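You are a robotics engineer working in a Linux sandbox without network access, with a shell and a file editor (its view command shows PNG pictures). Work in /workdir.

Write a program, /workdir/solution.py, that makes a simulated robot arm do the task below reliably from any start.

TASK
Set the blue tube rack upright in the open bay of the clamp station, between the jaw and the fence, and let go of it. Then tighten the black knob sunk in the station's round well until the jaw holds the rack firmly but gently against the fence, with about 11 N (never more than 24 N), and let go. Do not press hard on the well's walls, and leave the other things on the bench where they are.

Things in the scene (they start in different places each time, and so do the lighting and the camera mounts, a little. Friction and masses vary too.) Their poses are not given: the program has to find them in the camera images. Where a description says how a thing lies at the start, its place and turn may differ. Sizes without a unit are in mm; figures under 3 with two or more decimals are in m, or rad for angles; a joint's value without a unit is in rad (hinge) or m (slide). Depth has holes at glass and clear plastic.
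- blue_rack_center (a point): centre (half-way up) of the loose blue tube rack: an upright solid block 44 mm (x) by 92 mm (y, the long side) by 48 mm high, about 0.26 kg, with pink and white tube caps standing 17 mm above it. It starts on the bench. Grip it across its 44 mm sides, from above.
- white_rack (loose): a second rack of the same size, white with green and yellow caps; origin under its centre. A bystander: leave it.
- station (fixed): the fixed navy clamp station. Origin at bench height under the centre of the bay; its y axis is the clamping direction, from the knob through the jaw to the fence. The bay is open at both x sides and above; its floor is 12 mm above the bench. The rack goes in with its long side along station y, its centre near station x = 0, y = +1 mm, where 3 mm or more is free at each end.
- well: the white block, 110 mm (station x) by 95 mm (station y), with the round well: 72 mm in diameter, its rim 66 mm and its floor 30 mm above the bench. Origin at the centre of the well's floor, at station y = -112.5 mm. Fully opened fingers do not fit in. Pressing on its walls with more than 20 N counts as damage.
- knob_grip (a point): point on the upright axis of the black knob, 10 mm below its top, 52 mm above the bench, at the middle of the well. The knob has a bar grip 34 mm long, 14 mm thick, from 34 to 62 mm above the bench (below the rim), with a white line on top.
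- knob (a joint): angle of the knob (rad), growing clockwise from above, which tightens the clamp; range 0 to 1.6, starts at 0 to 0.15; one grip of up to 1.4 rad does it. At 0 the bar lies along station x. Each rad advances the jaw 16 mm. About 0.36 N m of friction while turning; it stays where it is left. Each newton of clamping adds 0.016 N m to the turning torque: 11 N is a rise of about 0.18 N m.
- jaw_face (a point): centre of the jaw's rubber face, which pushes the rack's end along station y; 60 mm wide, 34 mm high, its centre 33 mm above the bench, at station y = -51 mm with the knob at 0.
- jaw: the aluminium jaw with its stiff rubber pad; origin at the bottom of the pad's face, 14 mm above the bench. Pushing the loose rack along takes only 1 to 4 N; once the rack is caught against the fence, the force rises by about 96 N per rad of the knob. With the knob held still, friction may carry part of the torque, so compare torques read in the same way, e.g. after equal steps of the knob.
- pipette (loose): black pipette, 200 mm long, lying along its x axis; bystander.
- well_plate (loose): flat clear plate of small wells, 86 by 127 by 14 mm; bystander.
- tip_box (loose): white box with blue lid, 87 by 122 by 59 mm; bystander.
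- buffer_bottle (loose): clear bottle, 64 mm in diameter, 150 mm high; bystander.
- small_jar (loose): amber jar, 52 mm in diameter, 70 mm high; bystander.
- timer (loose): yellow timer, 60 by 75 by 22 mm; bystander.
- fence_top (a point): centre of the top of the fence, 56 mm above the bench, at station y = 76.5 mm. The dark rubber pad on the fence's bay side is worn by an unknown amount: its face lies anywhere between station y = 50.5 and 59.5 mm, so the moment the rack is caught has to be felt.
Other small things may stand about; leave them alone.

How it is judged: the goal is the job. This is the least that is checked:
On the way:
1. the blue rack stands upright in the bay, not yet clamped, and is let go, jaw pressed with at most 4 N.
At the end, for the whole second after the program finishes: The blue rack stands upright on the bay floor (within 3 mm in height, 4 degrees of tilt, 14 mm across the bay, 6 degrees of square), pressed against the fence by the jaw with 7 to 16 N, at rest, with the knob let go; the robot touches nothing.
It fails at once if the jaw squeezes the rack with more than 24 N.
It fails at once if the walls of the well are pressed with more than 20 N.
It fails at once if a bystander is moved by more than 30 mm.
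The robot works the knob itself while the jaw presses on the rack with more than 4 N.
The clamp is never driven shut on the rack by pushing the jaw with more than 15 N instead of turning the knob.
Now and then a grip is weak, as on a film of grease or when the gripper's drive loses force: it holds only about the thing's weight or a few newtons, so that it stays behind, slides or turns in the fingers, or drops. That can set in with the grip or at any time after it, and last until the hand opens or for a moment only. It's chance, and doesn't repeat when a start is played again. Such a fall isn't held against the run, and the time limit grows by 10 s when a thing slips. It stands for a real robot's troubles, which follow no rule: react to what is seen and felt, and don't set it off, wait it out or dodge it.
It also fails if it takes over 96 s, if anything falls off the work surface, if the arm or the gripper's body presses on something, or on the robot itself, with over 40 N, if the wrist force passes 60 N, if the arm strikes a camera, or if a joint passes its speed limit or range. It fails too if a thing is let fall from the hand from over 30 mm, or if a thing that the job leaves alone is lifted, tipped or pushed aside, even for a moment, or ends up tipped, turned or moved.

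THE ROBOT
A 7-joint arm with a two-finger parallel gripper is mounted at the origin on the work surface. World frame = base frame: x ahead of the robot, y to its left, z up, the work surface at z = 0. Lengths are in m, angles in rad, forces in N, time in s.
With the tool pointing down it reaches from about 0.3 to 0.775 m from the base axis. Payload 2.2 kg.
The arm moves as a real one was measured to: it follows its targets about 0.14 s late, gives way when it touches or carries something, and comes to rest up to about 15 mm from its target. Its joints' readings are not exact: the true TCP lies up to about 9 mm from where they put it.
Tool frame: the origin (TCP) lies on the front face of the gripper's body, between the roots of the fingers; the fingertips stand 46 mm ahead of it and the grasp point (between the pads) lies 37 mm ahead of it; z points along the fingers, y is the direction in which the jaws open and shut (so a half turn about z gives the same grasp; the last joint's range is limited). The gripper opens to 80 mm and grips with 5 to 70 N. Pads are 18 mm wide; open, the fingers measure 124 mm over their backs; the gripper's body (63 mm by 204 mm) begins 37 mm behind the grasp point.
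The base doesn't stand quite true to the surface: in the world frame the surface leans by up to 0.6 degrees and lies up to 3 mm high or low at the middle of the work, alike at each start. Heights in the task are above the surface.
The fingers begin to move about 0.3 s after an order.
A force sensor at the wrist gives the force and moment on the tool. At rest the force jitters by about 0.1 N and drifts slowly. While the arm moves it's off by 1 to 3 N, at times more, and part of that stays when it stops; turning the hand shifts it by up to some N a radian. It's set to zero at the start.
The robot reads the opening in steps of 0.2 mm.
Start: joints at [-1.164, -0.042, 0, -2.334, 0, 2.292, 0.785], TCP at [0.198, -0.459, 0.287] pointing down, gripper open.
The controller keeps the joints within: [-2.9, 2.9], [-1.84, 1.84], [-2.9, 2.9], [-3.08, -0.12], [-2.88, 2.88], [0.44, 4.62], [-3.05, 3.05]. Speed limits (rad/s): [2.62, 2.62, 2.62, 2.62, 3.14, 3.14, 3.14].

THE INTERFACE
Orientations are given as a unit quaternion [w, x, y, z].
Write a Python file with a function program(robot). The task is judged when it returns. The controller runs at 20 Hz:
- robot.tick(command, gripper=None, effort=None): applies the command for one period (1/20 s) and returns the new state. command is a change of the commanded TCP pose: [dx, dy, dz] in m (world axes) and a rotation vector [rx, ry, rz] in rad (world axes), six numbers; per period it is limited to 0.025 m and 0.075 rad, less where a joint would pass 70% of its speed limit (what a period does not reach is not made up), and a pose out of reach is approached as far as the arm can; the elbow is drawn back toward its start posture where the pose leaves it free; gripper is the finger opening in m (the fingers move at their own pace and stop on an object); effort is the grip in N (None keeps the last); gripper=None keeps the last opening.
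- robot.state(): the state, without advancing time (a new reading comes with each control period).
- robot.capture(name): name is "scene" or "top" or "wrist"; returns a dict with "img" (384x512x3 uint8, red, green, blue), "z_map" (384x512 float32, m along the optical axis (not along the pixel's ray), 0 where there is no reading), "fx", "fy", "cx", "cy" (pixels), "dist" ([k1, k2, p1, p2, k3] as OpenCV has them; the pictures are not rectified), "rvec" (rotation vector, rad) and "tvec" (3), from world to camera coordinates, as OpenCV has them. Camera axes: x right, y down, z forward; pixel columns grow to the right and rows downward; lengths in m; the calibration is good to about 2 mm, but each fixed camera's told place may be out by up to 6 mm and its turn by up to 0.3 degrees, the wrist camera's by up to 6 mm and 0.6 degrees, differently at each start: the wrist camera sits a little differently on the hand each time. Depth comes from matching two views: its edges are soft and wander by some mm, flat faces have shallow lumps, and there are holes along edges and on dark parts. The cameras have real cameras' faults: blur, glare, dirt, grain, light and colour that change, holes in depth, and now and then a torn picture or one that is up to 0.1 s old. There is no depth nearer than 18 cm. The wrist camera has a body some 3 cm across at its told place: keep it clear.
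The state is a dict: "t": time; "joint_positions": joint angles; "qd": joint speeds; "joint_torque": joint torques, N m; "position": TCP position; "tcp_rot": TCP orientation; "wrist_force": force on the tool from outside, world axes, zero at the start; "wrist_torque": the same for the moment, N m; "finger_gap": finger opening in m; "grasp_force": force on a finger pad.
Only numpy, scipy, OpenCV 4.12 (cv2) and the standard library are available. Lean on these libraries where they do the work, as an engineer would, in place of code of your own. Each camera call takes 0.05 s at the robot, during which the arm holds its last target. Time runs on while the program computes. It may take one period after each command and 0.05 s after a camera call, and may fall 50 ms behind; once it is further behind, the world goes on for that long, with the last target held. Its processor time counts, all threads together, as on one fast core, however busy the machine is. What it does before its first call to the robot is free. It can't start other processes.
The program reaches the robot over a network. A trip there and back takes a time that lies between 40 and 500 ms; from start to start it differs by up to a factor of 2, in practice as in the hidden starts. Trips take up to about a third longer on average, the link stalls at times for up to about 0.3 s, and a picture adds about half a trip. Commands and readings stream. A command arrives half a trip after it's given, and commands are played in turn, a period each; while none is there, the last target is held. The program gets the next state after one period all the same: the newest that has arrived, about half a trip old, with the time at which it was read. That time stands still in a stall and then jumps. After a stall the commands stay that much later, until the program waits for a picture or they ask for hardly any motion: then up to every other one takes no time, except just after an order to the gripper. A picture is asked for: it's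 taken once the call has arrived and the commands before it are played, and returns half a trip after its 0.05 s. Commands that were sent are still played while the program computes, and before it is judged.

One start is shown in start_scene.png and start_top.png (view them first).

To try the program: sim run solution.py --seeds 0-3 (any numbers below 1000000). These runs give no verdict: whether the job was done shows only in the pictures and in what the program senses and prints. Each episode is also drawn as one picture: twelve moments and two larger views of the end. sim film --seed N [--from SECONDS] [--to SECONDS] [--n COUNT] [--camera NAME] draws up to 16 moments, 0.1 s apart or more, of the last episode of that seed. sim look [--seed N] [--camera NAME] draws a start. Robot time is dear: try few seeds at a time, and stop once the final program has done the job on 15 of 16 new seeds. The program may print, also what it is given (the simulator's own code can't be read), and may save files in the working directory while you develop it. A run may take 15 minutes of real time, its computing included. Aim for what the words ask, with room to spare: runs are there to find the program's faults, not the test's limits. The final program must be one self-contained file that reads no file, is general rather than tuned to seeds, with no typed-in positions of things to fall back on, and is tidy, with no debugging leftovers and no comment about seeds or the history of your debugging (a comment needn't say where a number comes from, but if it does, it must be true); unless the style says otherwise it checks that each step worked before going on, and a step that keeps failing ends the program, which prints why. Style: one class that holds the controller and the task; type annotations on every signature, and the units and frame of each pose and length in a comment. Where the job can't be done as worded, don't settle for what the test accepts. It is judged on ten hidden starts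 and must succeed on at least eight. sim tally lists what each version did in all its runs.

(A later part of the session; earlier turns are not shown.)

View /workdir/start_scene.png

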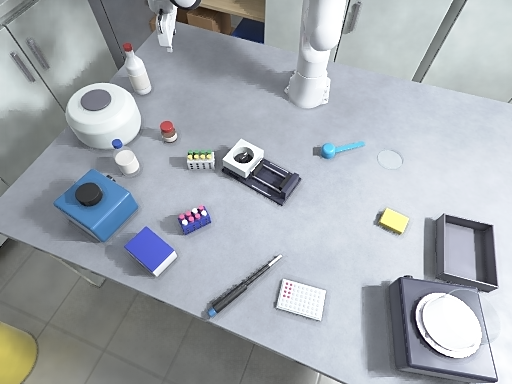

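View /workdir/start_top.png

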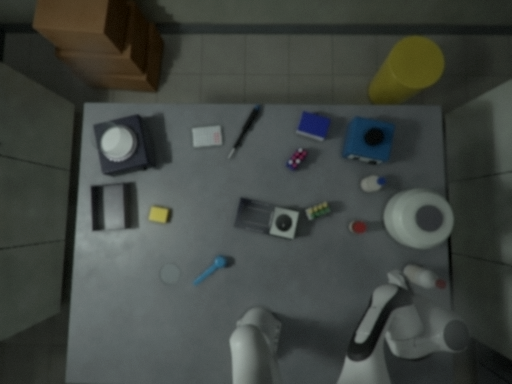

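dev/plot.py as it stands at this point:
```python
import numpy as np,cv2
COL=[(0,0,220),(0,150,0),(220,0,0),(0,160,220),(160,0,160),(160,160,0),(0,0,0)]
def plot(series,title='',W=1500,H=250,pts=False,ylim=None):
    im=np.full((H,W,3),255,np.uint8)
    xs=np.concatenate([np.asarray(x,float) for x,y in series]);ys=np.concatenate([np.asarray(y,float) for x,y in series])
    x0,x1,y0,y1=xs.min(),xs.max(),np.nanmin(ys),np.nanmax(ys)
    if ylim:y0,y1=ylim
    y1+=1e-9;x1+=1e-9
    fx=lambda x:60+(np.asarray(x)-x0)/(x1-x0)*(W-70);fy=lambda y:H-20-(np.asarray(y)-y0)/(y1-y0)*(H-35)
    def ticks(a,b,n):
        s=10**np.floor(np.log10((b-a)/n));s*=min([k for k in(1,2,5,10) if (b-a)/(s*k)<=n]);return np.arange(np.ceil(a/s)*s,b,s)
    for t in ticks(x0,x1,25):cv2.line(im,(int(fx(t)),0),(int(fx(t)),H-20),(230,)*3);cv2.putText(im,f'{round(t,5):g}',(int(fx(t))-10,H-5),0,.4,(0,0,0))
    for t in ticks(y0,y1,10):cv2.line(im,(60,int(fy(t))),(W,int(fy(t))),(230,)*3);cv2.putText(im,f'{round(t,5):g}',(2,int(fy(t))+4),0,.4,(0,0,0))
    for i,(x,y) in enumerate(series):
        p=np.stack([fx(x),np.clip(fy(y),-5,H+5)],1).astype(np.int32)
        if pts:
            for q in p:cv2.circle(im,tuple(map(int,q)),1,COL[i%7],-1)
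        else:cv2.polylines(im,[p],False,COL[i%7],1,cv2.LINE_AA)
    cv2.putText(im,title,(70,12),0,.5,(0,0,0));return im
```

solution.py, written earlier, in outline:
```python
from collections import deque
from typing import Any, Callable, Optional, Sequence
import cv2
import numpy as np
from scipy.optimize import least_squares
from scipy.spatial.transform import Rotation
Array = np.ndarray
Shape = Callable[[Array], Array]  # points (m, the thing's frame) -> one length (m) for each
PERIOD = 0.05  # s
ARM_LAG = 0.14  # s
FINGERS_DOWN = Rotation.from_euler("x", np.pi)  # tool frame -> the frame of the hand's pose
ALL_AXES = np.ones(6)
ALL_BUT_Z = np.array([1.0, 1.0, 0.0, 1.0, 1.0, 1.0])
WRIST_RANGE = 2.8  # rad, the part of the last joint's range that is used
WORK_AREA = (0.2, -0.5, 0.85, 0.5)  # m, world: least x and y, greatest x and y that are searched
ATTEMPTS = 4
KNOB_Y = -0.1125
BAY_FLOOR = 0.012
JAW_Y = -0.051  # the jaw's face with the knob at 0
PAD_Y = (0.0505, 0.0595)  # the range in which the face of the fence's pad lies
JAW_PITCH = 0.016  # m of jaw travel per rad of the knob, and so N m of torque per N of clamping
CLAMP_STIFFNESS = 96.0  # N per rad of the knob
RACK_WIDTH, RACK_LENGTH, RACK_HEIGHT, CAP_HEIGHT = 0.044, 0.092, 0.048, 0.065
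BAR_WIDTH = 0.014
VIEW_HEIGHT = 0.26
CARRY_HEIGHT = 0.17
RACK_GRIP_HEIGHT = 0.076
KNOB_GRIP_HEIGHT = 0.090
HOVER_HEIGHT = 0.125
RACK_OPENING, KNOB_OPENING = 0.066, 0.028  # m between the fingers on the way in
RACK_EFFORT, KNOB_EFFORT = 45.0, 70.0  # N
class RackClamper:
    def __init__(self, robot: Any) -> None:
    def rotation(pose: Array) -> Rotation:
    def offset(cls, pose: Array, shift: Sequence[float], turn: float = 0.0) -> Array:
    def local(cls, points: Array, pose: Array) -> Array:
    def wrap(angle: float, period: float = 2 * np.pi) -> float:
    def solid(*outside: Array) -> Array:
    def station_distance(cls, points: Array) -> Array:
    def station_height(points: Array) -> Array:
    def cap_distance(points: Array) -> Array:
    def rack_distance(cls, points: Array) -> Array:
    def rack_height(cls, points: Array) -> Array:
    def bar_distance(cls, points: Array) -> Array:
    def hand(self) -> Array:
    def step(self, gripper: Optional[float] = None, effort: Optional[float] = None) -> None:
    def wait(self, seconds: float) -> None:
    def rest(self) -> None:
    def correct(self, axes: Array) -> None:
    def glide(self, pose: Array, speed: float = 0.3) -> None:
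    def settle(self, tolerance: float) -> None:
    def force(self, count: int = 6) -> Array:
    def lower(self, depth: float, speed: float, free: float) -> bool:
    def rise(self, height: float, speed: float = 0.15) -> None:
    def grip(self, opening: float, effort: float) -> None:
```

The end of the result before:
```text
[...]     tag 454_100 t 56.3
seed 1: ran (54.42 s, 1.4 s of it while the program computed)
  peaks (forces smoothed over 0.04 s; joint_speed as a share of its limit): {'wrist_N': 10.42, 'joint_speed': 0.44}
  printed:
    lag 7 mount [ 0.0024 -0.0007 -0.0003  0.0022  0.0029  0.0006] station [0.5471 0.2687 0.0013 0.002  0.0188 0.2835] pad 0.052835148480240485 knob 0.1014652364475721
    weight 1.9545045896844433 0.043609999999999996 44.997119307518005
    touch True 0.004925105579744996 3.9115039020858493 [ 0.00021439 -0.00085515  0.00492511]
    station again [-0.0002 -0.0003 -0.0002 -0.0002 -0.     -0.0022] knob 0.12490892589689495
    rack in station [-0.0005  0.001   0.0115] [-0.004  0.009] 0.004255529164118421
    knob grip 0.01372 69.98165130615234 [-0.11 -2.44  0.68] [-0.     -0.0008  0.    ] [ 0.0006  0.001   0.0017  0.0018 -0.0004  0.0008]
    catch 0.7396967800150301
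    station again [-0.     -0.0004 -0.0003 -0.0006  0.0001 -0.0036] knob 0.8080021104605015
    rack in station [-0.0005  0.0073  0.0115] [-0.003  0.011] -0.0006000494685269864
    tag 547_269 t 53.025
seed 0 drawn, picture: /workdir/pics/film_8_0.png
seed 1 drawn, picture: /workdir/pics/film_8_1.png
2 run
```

```bash
cd /workdir; cat > dev/v5.py <<'E'
import pickle,glob,numpy as np,cv2,sys,os
sys.path.insert(0,'dev');sys.path.insert(0,'.');from plot import plot;from solution import *
def load(tag):
    log,caps,d=pickle.load(open(f'data/r_{tag}.pkl','rb'))
    g=lambda k:np.array([l[0][k] for l in log]);G=np.array([l[1] for l in log]);o=RackClamper.__new__(RackClamper);H=[]
    for l in log:o.state=l[0];o.goal=l[1];H.append(o.hand())
    return log,caps,d,g,G,np.array(H)
if __name__=='__main__':
    log,caps,d,g,G,H=load(sys.argv[1]);t=g('t');s=(t>float(sys.argv[2]))&(t<float(sys.argv[3]));t=t[s]
    P=lambda A,n,**k:plot([(t,a[s]) for a in A],n,W=1800,H=k.pop('H',200),**k)
    cv2.imwrite(sys.argv[4],np.vstack([P([H[:,2],G[:,2]],'z'),P((H-G).T[:3]*1e3,'err',ylim=(-8,8)),P((H-G).T[3:]*1e3,'rerr',ylim=(-40,60)),P(g('wrist_force').T,'F',H=250),P(g('wrist_torque').T,'M',H=300),P([g('finger_gap')*1e3,g('grasp_force')],'gap'),P([H[:,5],G[:,5]],'yaw',H=150)]))
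E
python3 dev/v5.py 454_100 10 60 a.png; python3 - <<'E'
import sys;sys.path.insert(0,'dev');from v5 import *
o=[]
for tag in('454_100','547_269'):
    log,caps,d,g,G,H=load(tag);T=np.array(d['turning']);k=np.where(g('grasp_force')>50)[0]
    o+=[plot([(T[:,0],T[:,1])],pts=True,H=400),plot([(g('t')[k],g('wrist_torque')[k,2]),(g('t')[k],(H[k[0],5]-H[k,5])/2)],H=350)]
cv2.imwrite('b.png',np.vstack(o))
E
```

View /workdir/a.png

View /workdir/b.png

View /workdir/pics/film_8_0.png

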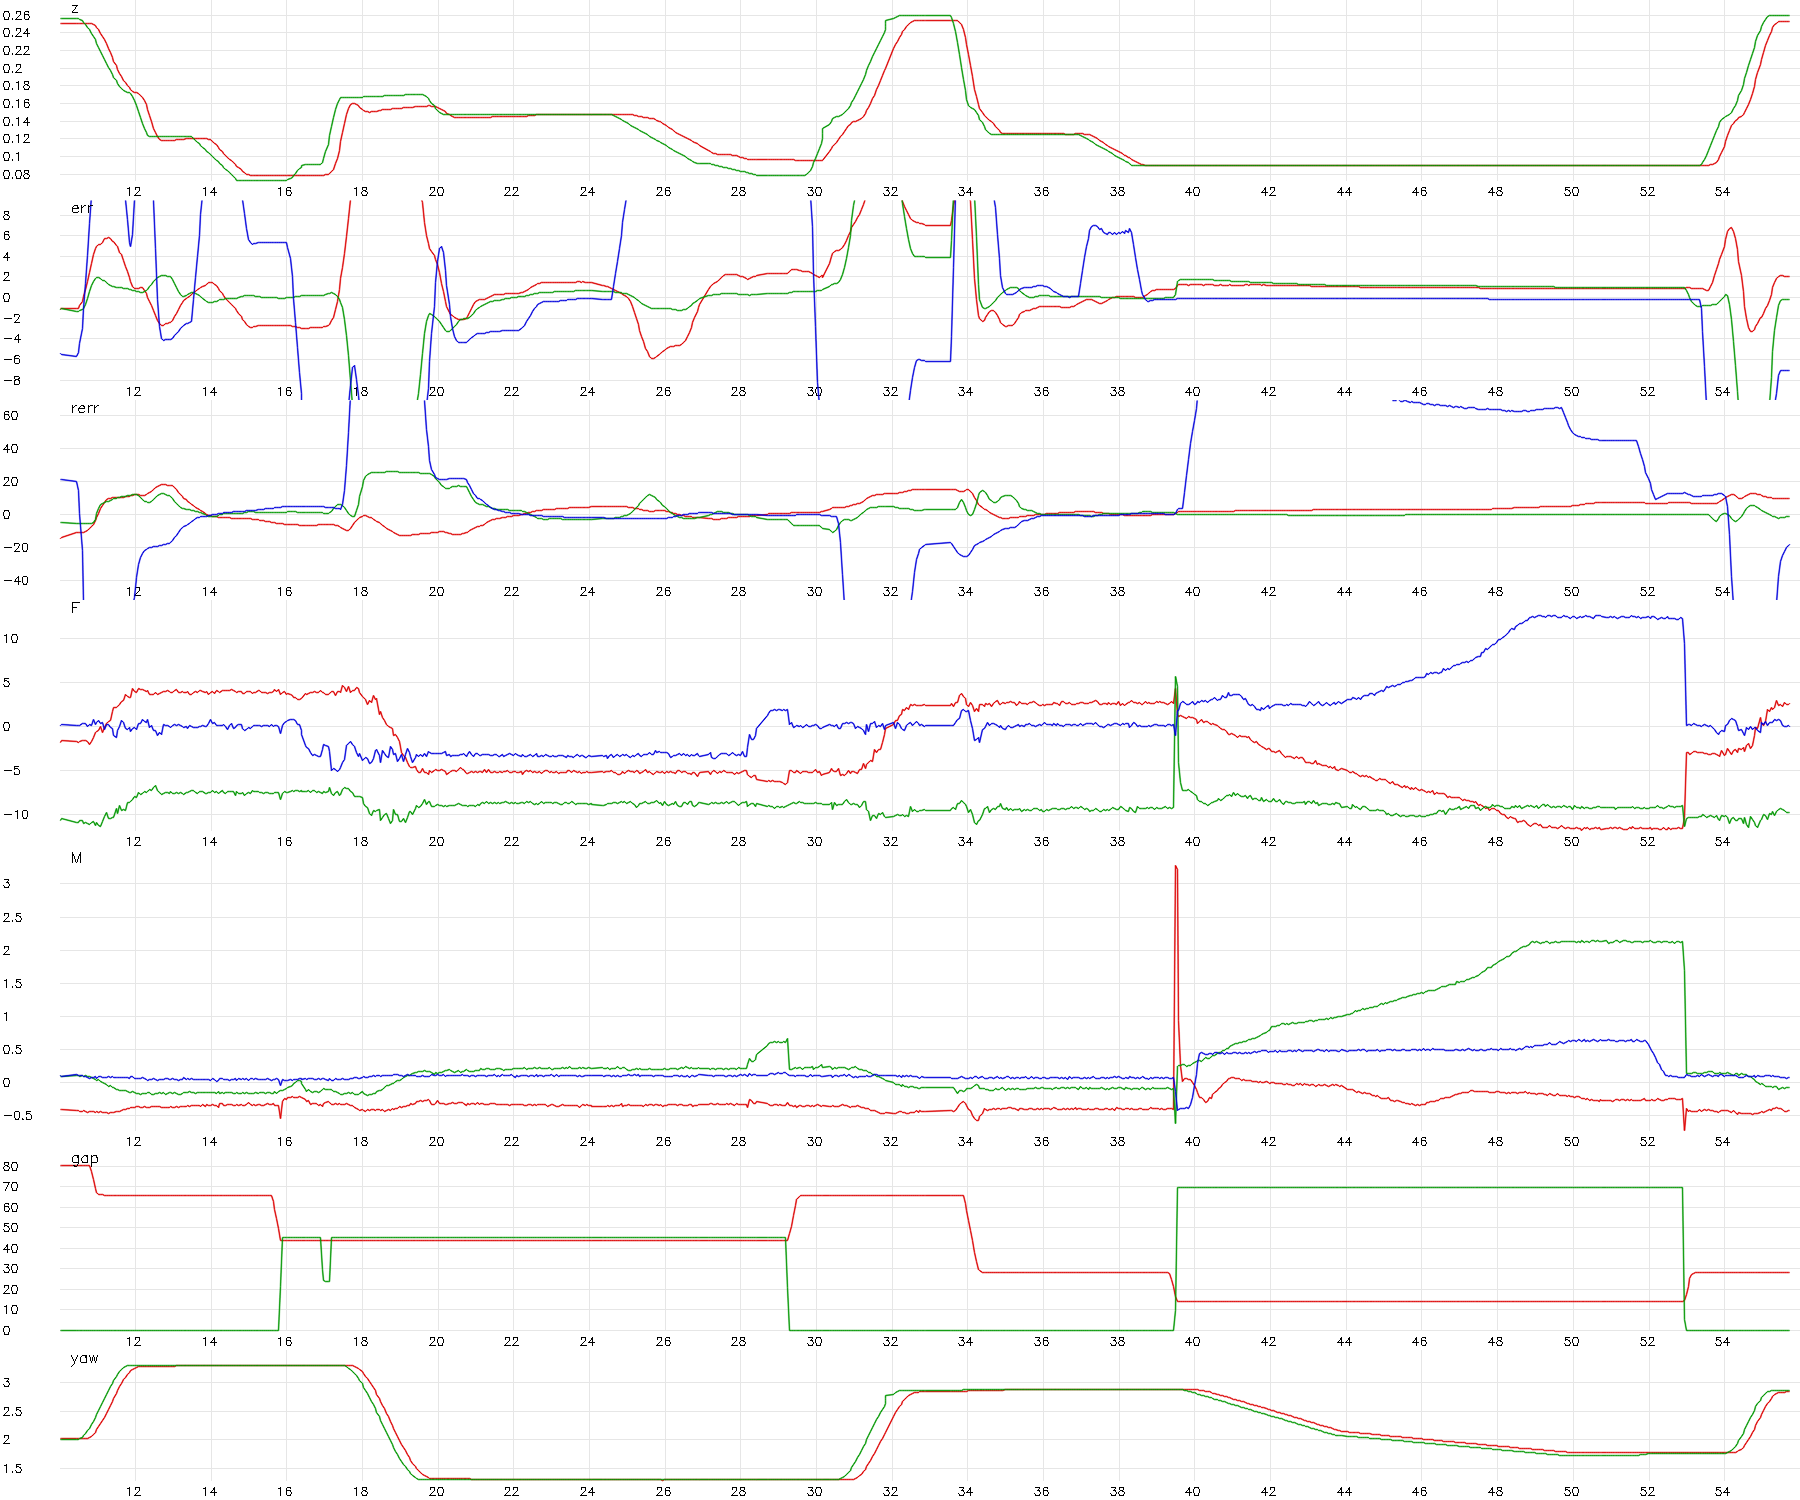

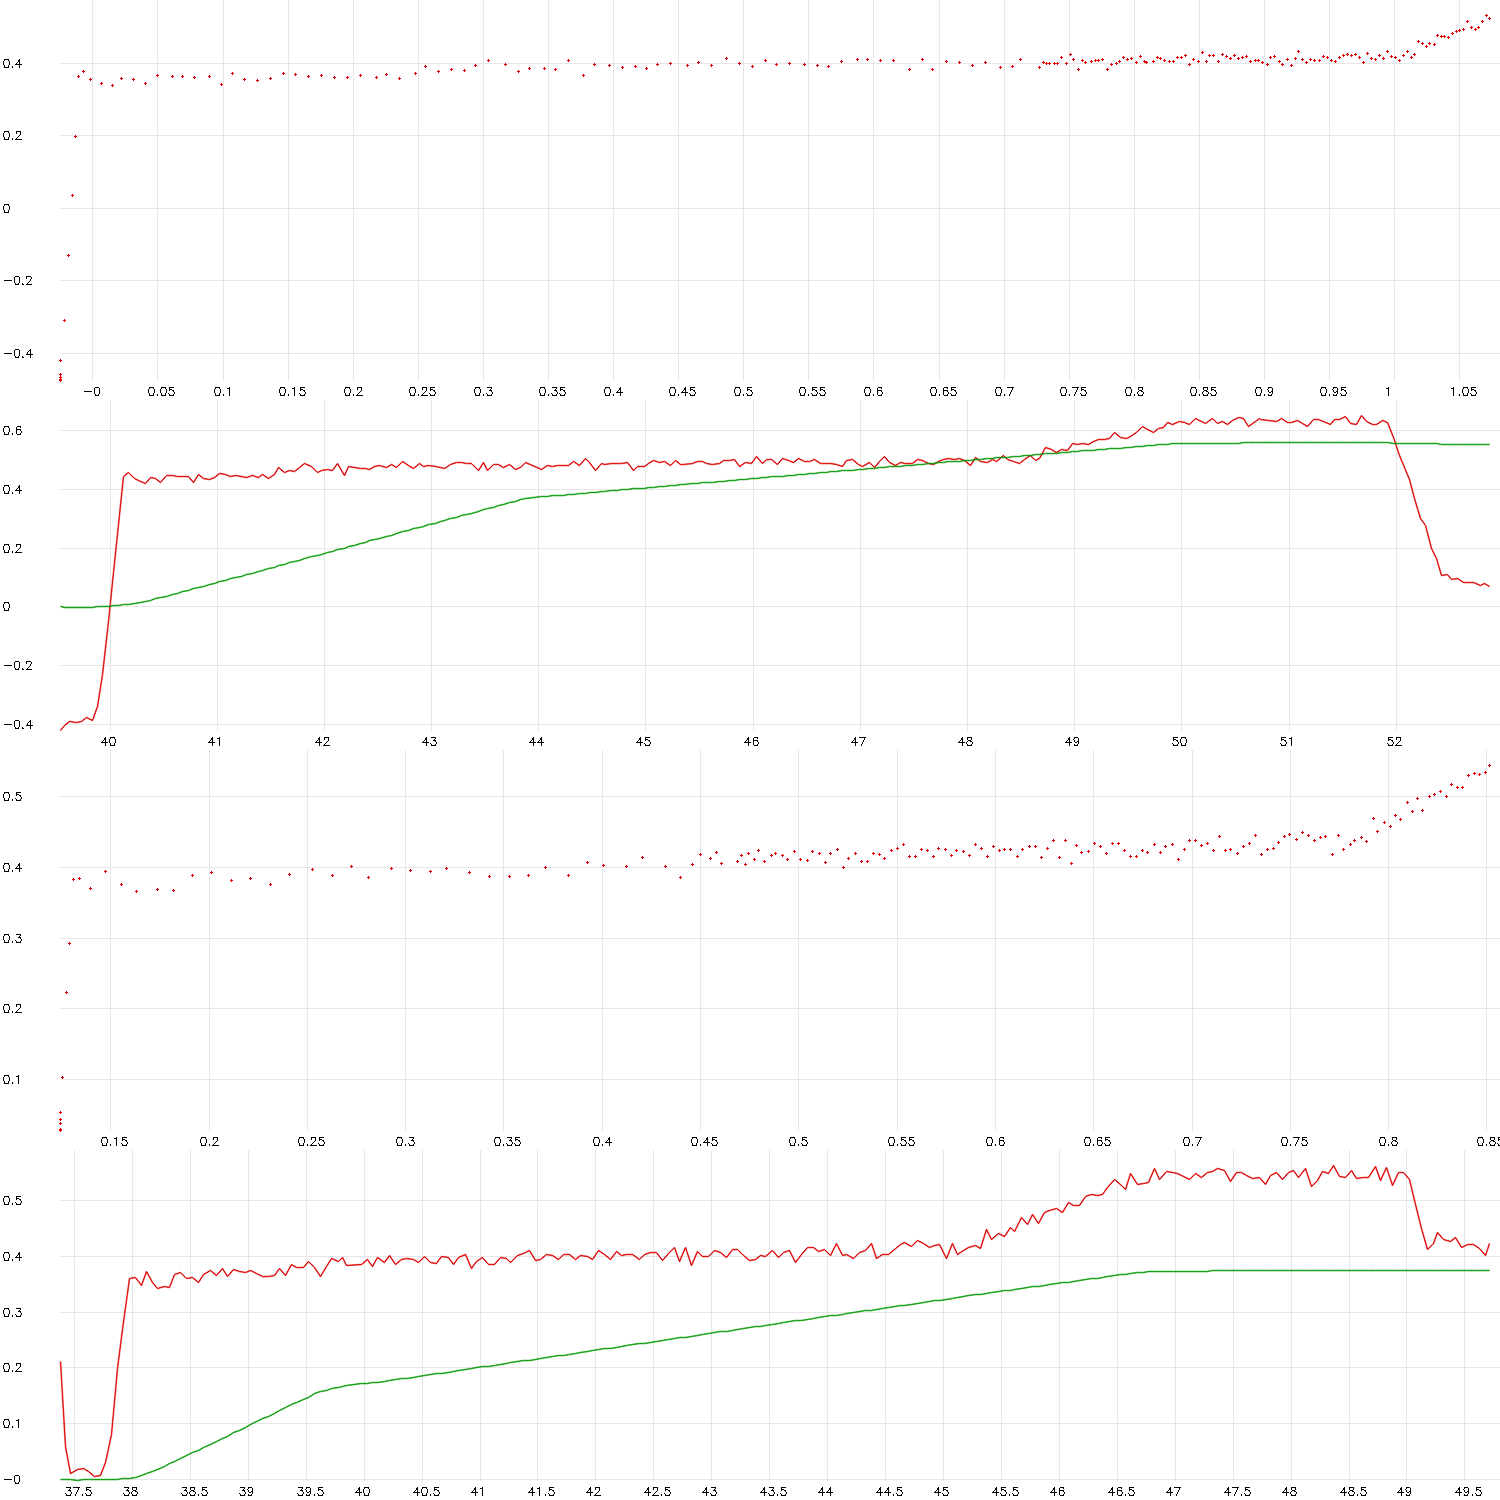

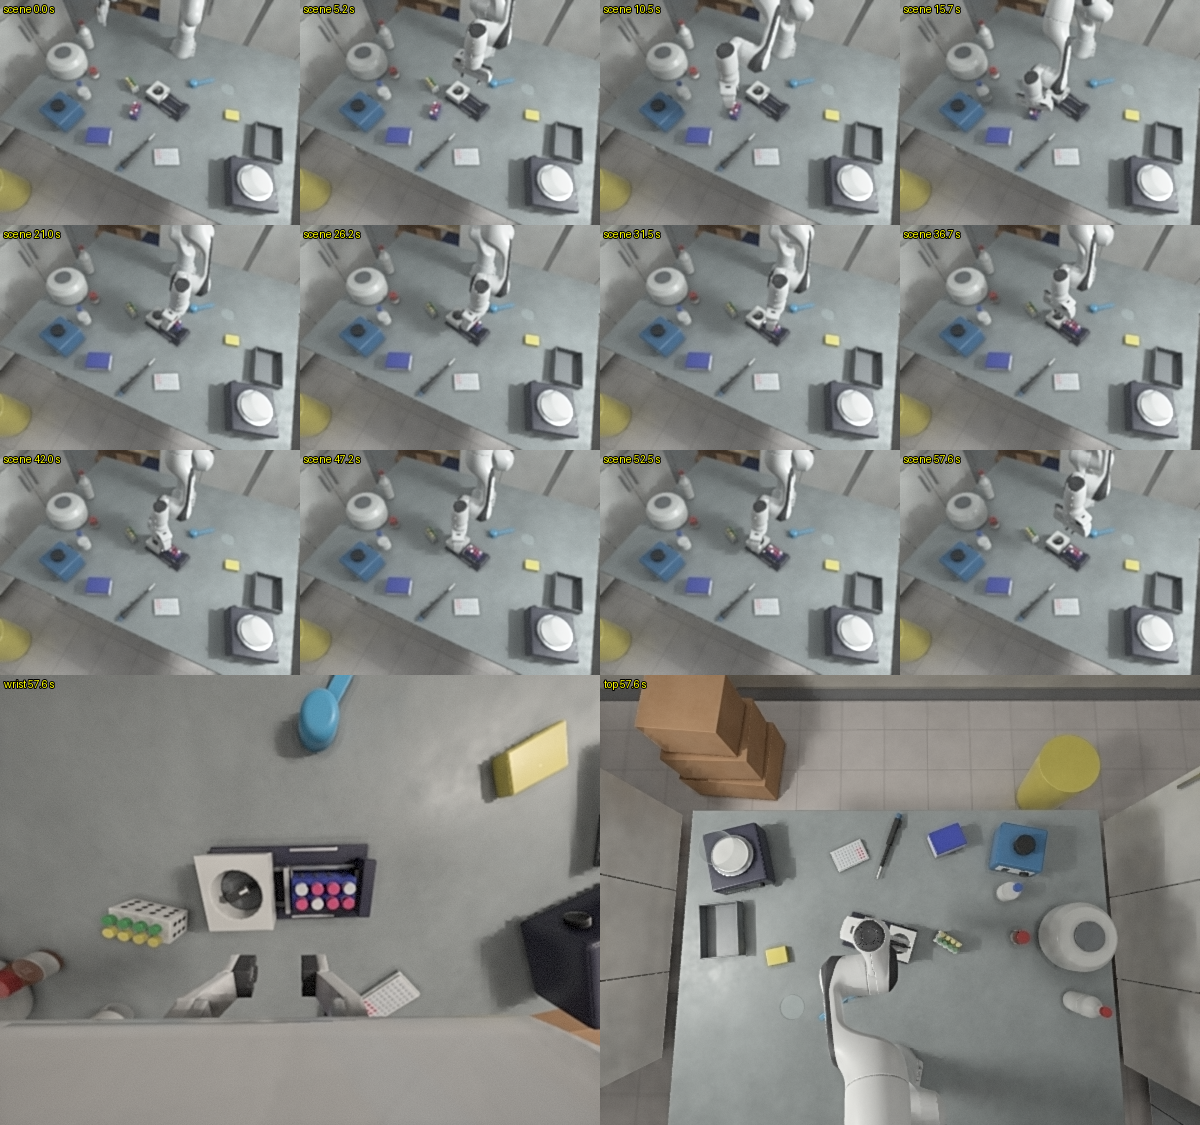

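```bash
cd /workdir; cat > dev/drift.py <<'E'
def dev_run(o):
    np.set_printoptions(precision=4,suppress=True,linewidth=170)
    o.time_link();spot=o.survey();o.calibrate();print(o.station)
    import __main__
    fit=o.fit
    o.fit=lambda *a:(lambda r:(r[0],r[1]*3))(fit(*a))
    for v in o.half_turns(o.station_view())[:1]:
        for h in(.16,.08,0,-.035,0,.08,.16):
            o.glide(o.offset(v,[0,0,h]));p=o.measure_station()[0];print(h,p-o.station)
    for d in([.06,0,0],[-.06,0,0],[0,.08,0],[0,-.08,0]):
        o.glide(np.r_[v[:3]+d+[0,0,.04],v[3:]]);p=o.measure_station()[0];print(d,p-o.station)
E
cat solution.py dev/drift.py dev/wrap.py > dev/t.py; sim run dev/t.py --seeds 6-8
```

```text
seed 6: stopped at 23.71 s: the program stopped with an error, or used up its computing time (23.71 s, 1.54 s of it while the program computed)
  peaks (forces smoothed over 0.04 s; joint_speed as a share of its limit): {'wrist_N': 3.38, 'joint_speed': 0.44}
  printed:
    Traceback (most recent call last):
      File "/workdir/dev/t.py", line 737, in program
        _pk.dump((r.log,r.caps,{k:v for k,v in o.__dict__.items() if k not in('robot','rays')}),open(f'/workdir/data/r_{tag}.pkl','wb'))
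        ~~~~~~~~^^^^^^^^^^^^^^^^^^^^^^^^^^^^^^^^^^^^^^^^^^^^^^^^^^^^^^^^^^^^^^^^^^^^^^^^^^^^^^^^^^^^^^^^^^^^^^^^^^^^^^^^^^^^^^^^^^^^^^^^
    AttributeError: Can't get local object 'dev_run.<locals>.<lambda>'
    [ 0.4295  0.1915  0.0024  0.0004  0.0199 -0.0657]
    0.16 [-0.0001 -0.0013 -0.0008 -0.0018 -0.0006 -0.0005]
    0.08 [-0.0002 -0.0007 -0.0004 -0.001  -0.0004 -0.0019]
    0 [ 0.0002  0.0001  0.     -0.     -0.     -0.0034]
    -0.035 [ 0.0001  0.0004  0.0002  0.0004  0.0001 -0.0008]
    0 [-0.0001  0.0002  0.     -0.     -0.     -0.0016]
    0.08 [-0.0002 -0.0007 -0.0004 -0.0011 -0.0004  0.0001]
    0.16 [-0.0002 -0.0011 -0.0007 -0.0016 -0.0006  0.0001]
    [0.06, 0, 0] [-0.001   0.0002  0.0003  0.0005 -0.      0.0012]
    [-0.06, 0, 0] [-0.0002 -0.0007 -0.0006 -0.002  -0.0007  0.0027]
    [0, 0.08, 0] [ 0.0008 -0.0003  0.0001 -0.0014 -0.0012 -0.0046]
    [0, -0.08, 0] [-0.0001  0.0006 -0.0003  0.0003  0.0007 -0.0029]
    tag 429_191 t 23.6667
seed 7: stopped at 24.44 s: the program stopped with an error, or used up its computing time (24.44 s, 1.58 s of it while the program computed)
  peaks (forces smoothed over 0.04 s; joint_speed as a share of its limit): {'wrist_N': 3.39, 'joint_speed': 0.44}
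  printed:
    Traceback (most recent call last):
      File "/workdir/dev/t.py", line 737, in program
        _pk.dump((r.log,r.caps,{k:v for k,v in o.__dict__.items() if k not in('robot','rays')}),open(f'/workdir/data/r_{tag}.pkl','wb'))
        ~~~~~~~~^^^^^^^^^^^^^^^^^^^^^^^^^^^^^^^^^^^^^^^^^^^^^^^^^^^^^^^^^^^^^^^^^^^^^^^^^^^^^^^^^^^^^^^^^^^^^^^^^^^^^^^^^^^^^^^^^^^^^^^^
    AttributeError: Can't get local object 'dev_run.<locals>.<lambda>'
    [ 0.5682  0.2051 -0.0011  0.0029  0.0194 -0.1482]
    0.16 [-0.0001 -0.0018 -0.0005 -0.0016 -0.0002 -0.0066]
    0.08 [ 0.0006 -0.0014 -0.0004 -0.0013 -0.0003 -0.0093]
    0 [-0.0002 -0.0003 -0.0002 -0.0007 -0.0002 -0.0016]
    -0.035 [-0.0002 -0.0003 -0.0002 -0.0005  0.     -0.0004]
    0 [-0.0001 -0.0006 -0.0003 -0.0011  0.     -0.001 ]
    0.08 [-0.0001 -0.0011 -0.0005 -0.002  -0.0004 -0.0047]
    0.16 [-0.0005 -0.0018 -0.0006 -0.0025 -0.0006 -0.0018]
    [0.06, 0, 0] [ 0.0002 -0.0015  0.     -0.0007 -0.0001 -0.007 ]
    [-0.06, 0, 0] [ 0.     -0.0011 -0.0009 -0.0027 -0.0003 -0.005 ]
    [0, 0.08, 0] [ 0.0009 -0.0014 -0.0001 -0.0027 -0.001  -0.0031]
    [0, -0.08, 0] [-0.0015 -0.0005 -0.0006 -0.0005  0.0004  0.0024]
    tag 568_205 t 24.4083
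seed 8: stopped at 24.01 s: the program stopped with an error, or used up its computing time (24.01 s, 1.49 s of it while the program computed)
  peaks (forces smoothed over 0.04 s; joint_speed as a share of its limit): {'wrist_N': 3.4, 'joint_speed': 0.45}
  printed:
    Traceback (most recent call last):
      File "/workdir/dev/t.py", line 737, in program
        _pk.dump((r.log,r.caps,{k:v for k,v in o.__dict__.items() if k not in('robot','rays')}),open(f'/workdir/data/r_{tag}.pkl','wb'))
        ~~~~~~~~^^^^^^^^^^^^^^^^^^^^^^^^^^^^^^^^^^^^^^^^^^^^^^^^^^^^^^^^^^^^^^^^^^^^^^^^^^^^^^^^^^^^^^^^^^^^^^^^^^^^^^^^^^^^^^^^^^^^^^^^
    AttributeError: Can't get local object 'dev_run.<locals>.<lambda>'
    [0.4773 0.1992 0.0018 0.0021 0.0199 0.1806]
    0.16 [ 0.0006 -0.0014  0.0004 -0.0018 -0.0004 -0.0097]
    0.08 [ 0.0005 -0.0009  0.0001 -0.0015 -0.0003 -0.0081]
    0 [-0.0004 -0.0002 -0.0002 -0.0007 -0.      0.0001]
    -0.035 [-0.0003 -0.0001 -0.0003 -0.0003  0.0001  0.0016]
    0 [ 0.0002 -0.0004 -0.0002 -0.0007 -0.0001 -0.0034]
    0.08 [ 0.0004 -0.0011  0.0001 -0.0017 -0.0003 -0.0071]
    0.16 [-0.     -0.002   0.0004 -0.0023 -0.0006 -0.0014]
    [0.06, 0, 0] [-0.0003 -0.0006  0.0004 -0.0003 -0.0001  0.0039]
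    [-0.06, 0, 0] [-0.0003 -0.0017 -0.0004 -0.0028 -0.0007  0.0003]
    [0, 0.08, 0] [-0.0001 -0.0007  0.0002 -0.0022 -0.0011 -0.002 ]
    [0, -0.08, 0] [ 0.     -0.0011 -0.0002 -0.0005  0.0005  0.0003]
    tag 477_199 t 23.9667
seed 6 drawn, picture: /workdir/pics/film_11_6.png
seed 7 drawn, picture: /workdir/pics/film_11_7.png
seed 8 drawn, picture: /workdir/pics/film_11_8.png
3 run
```

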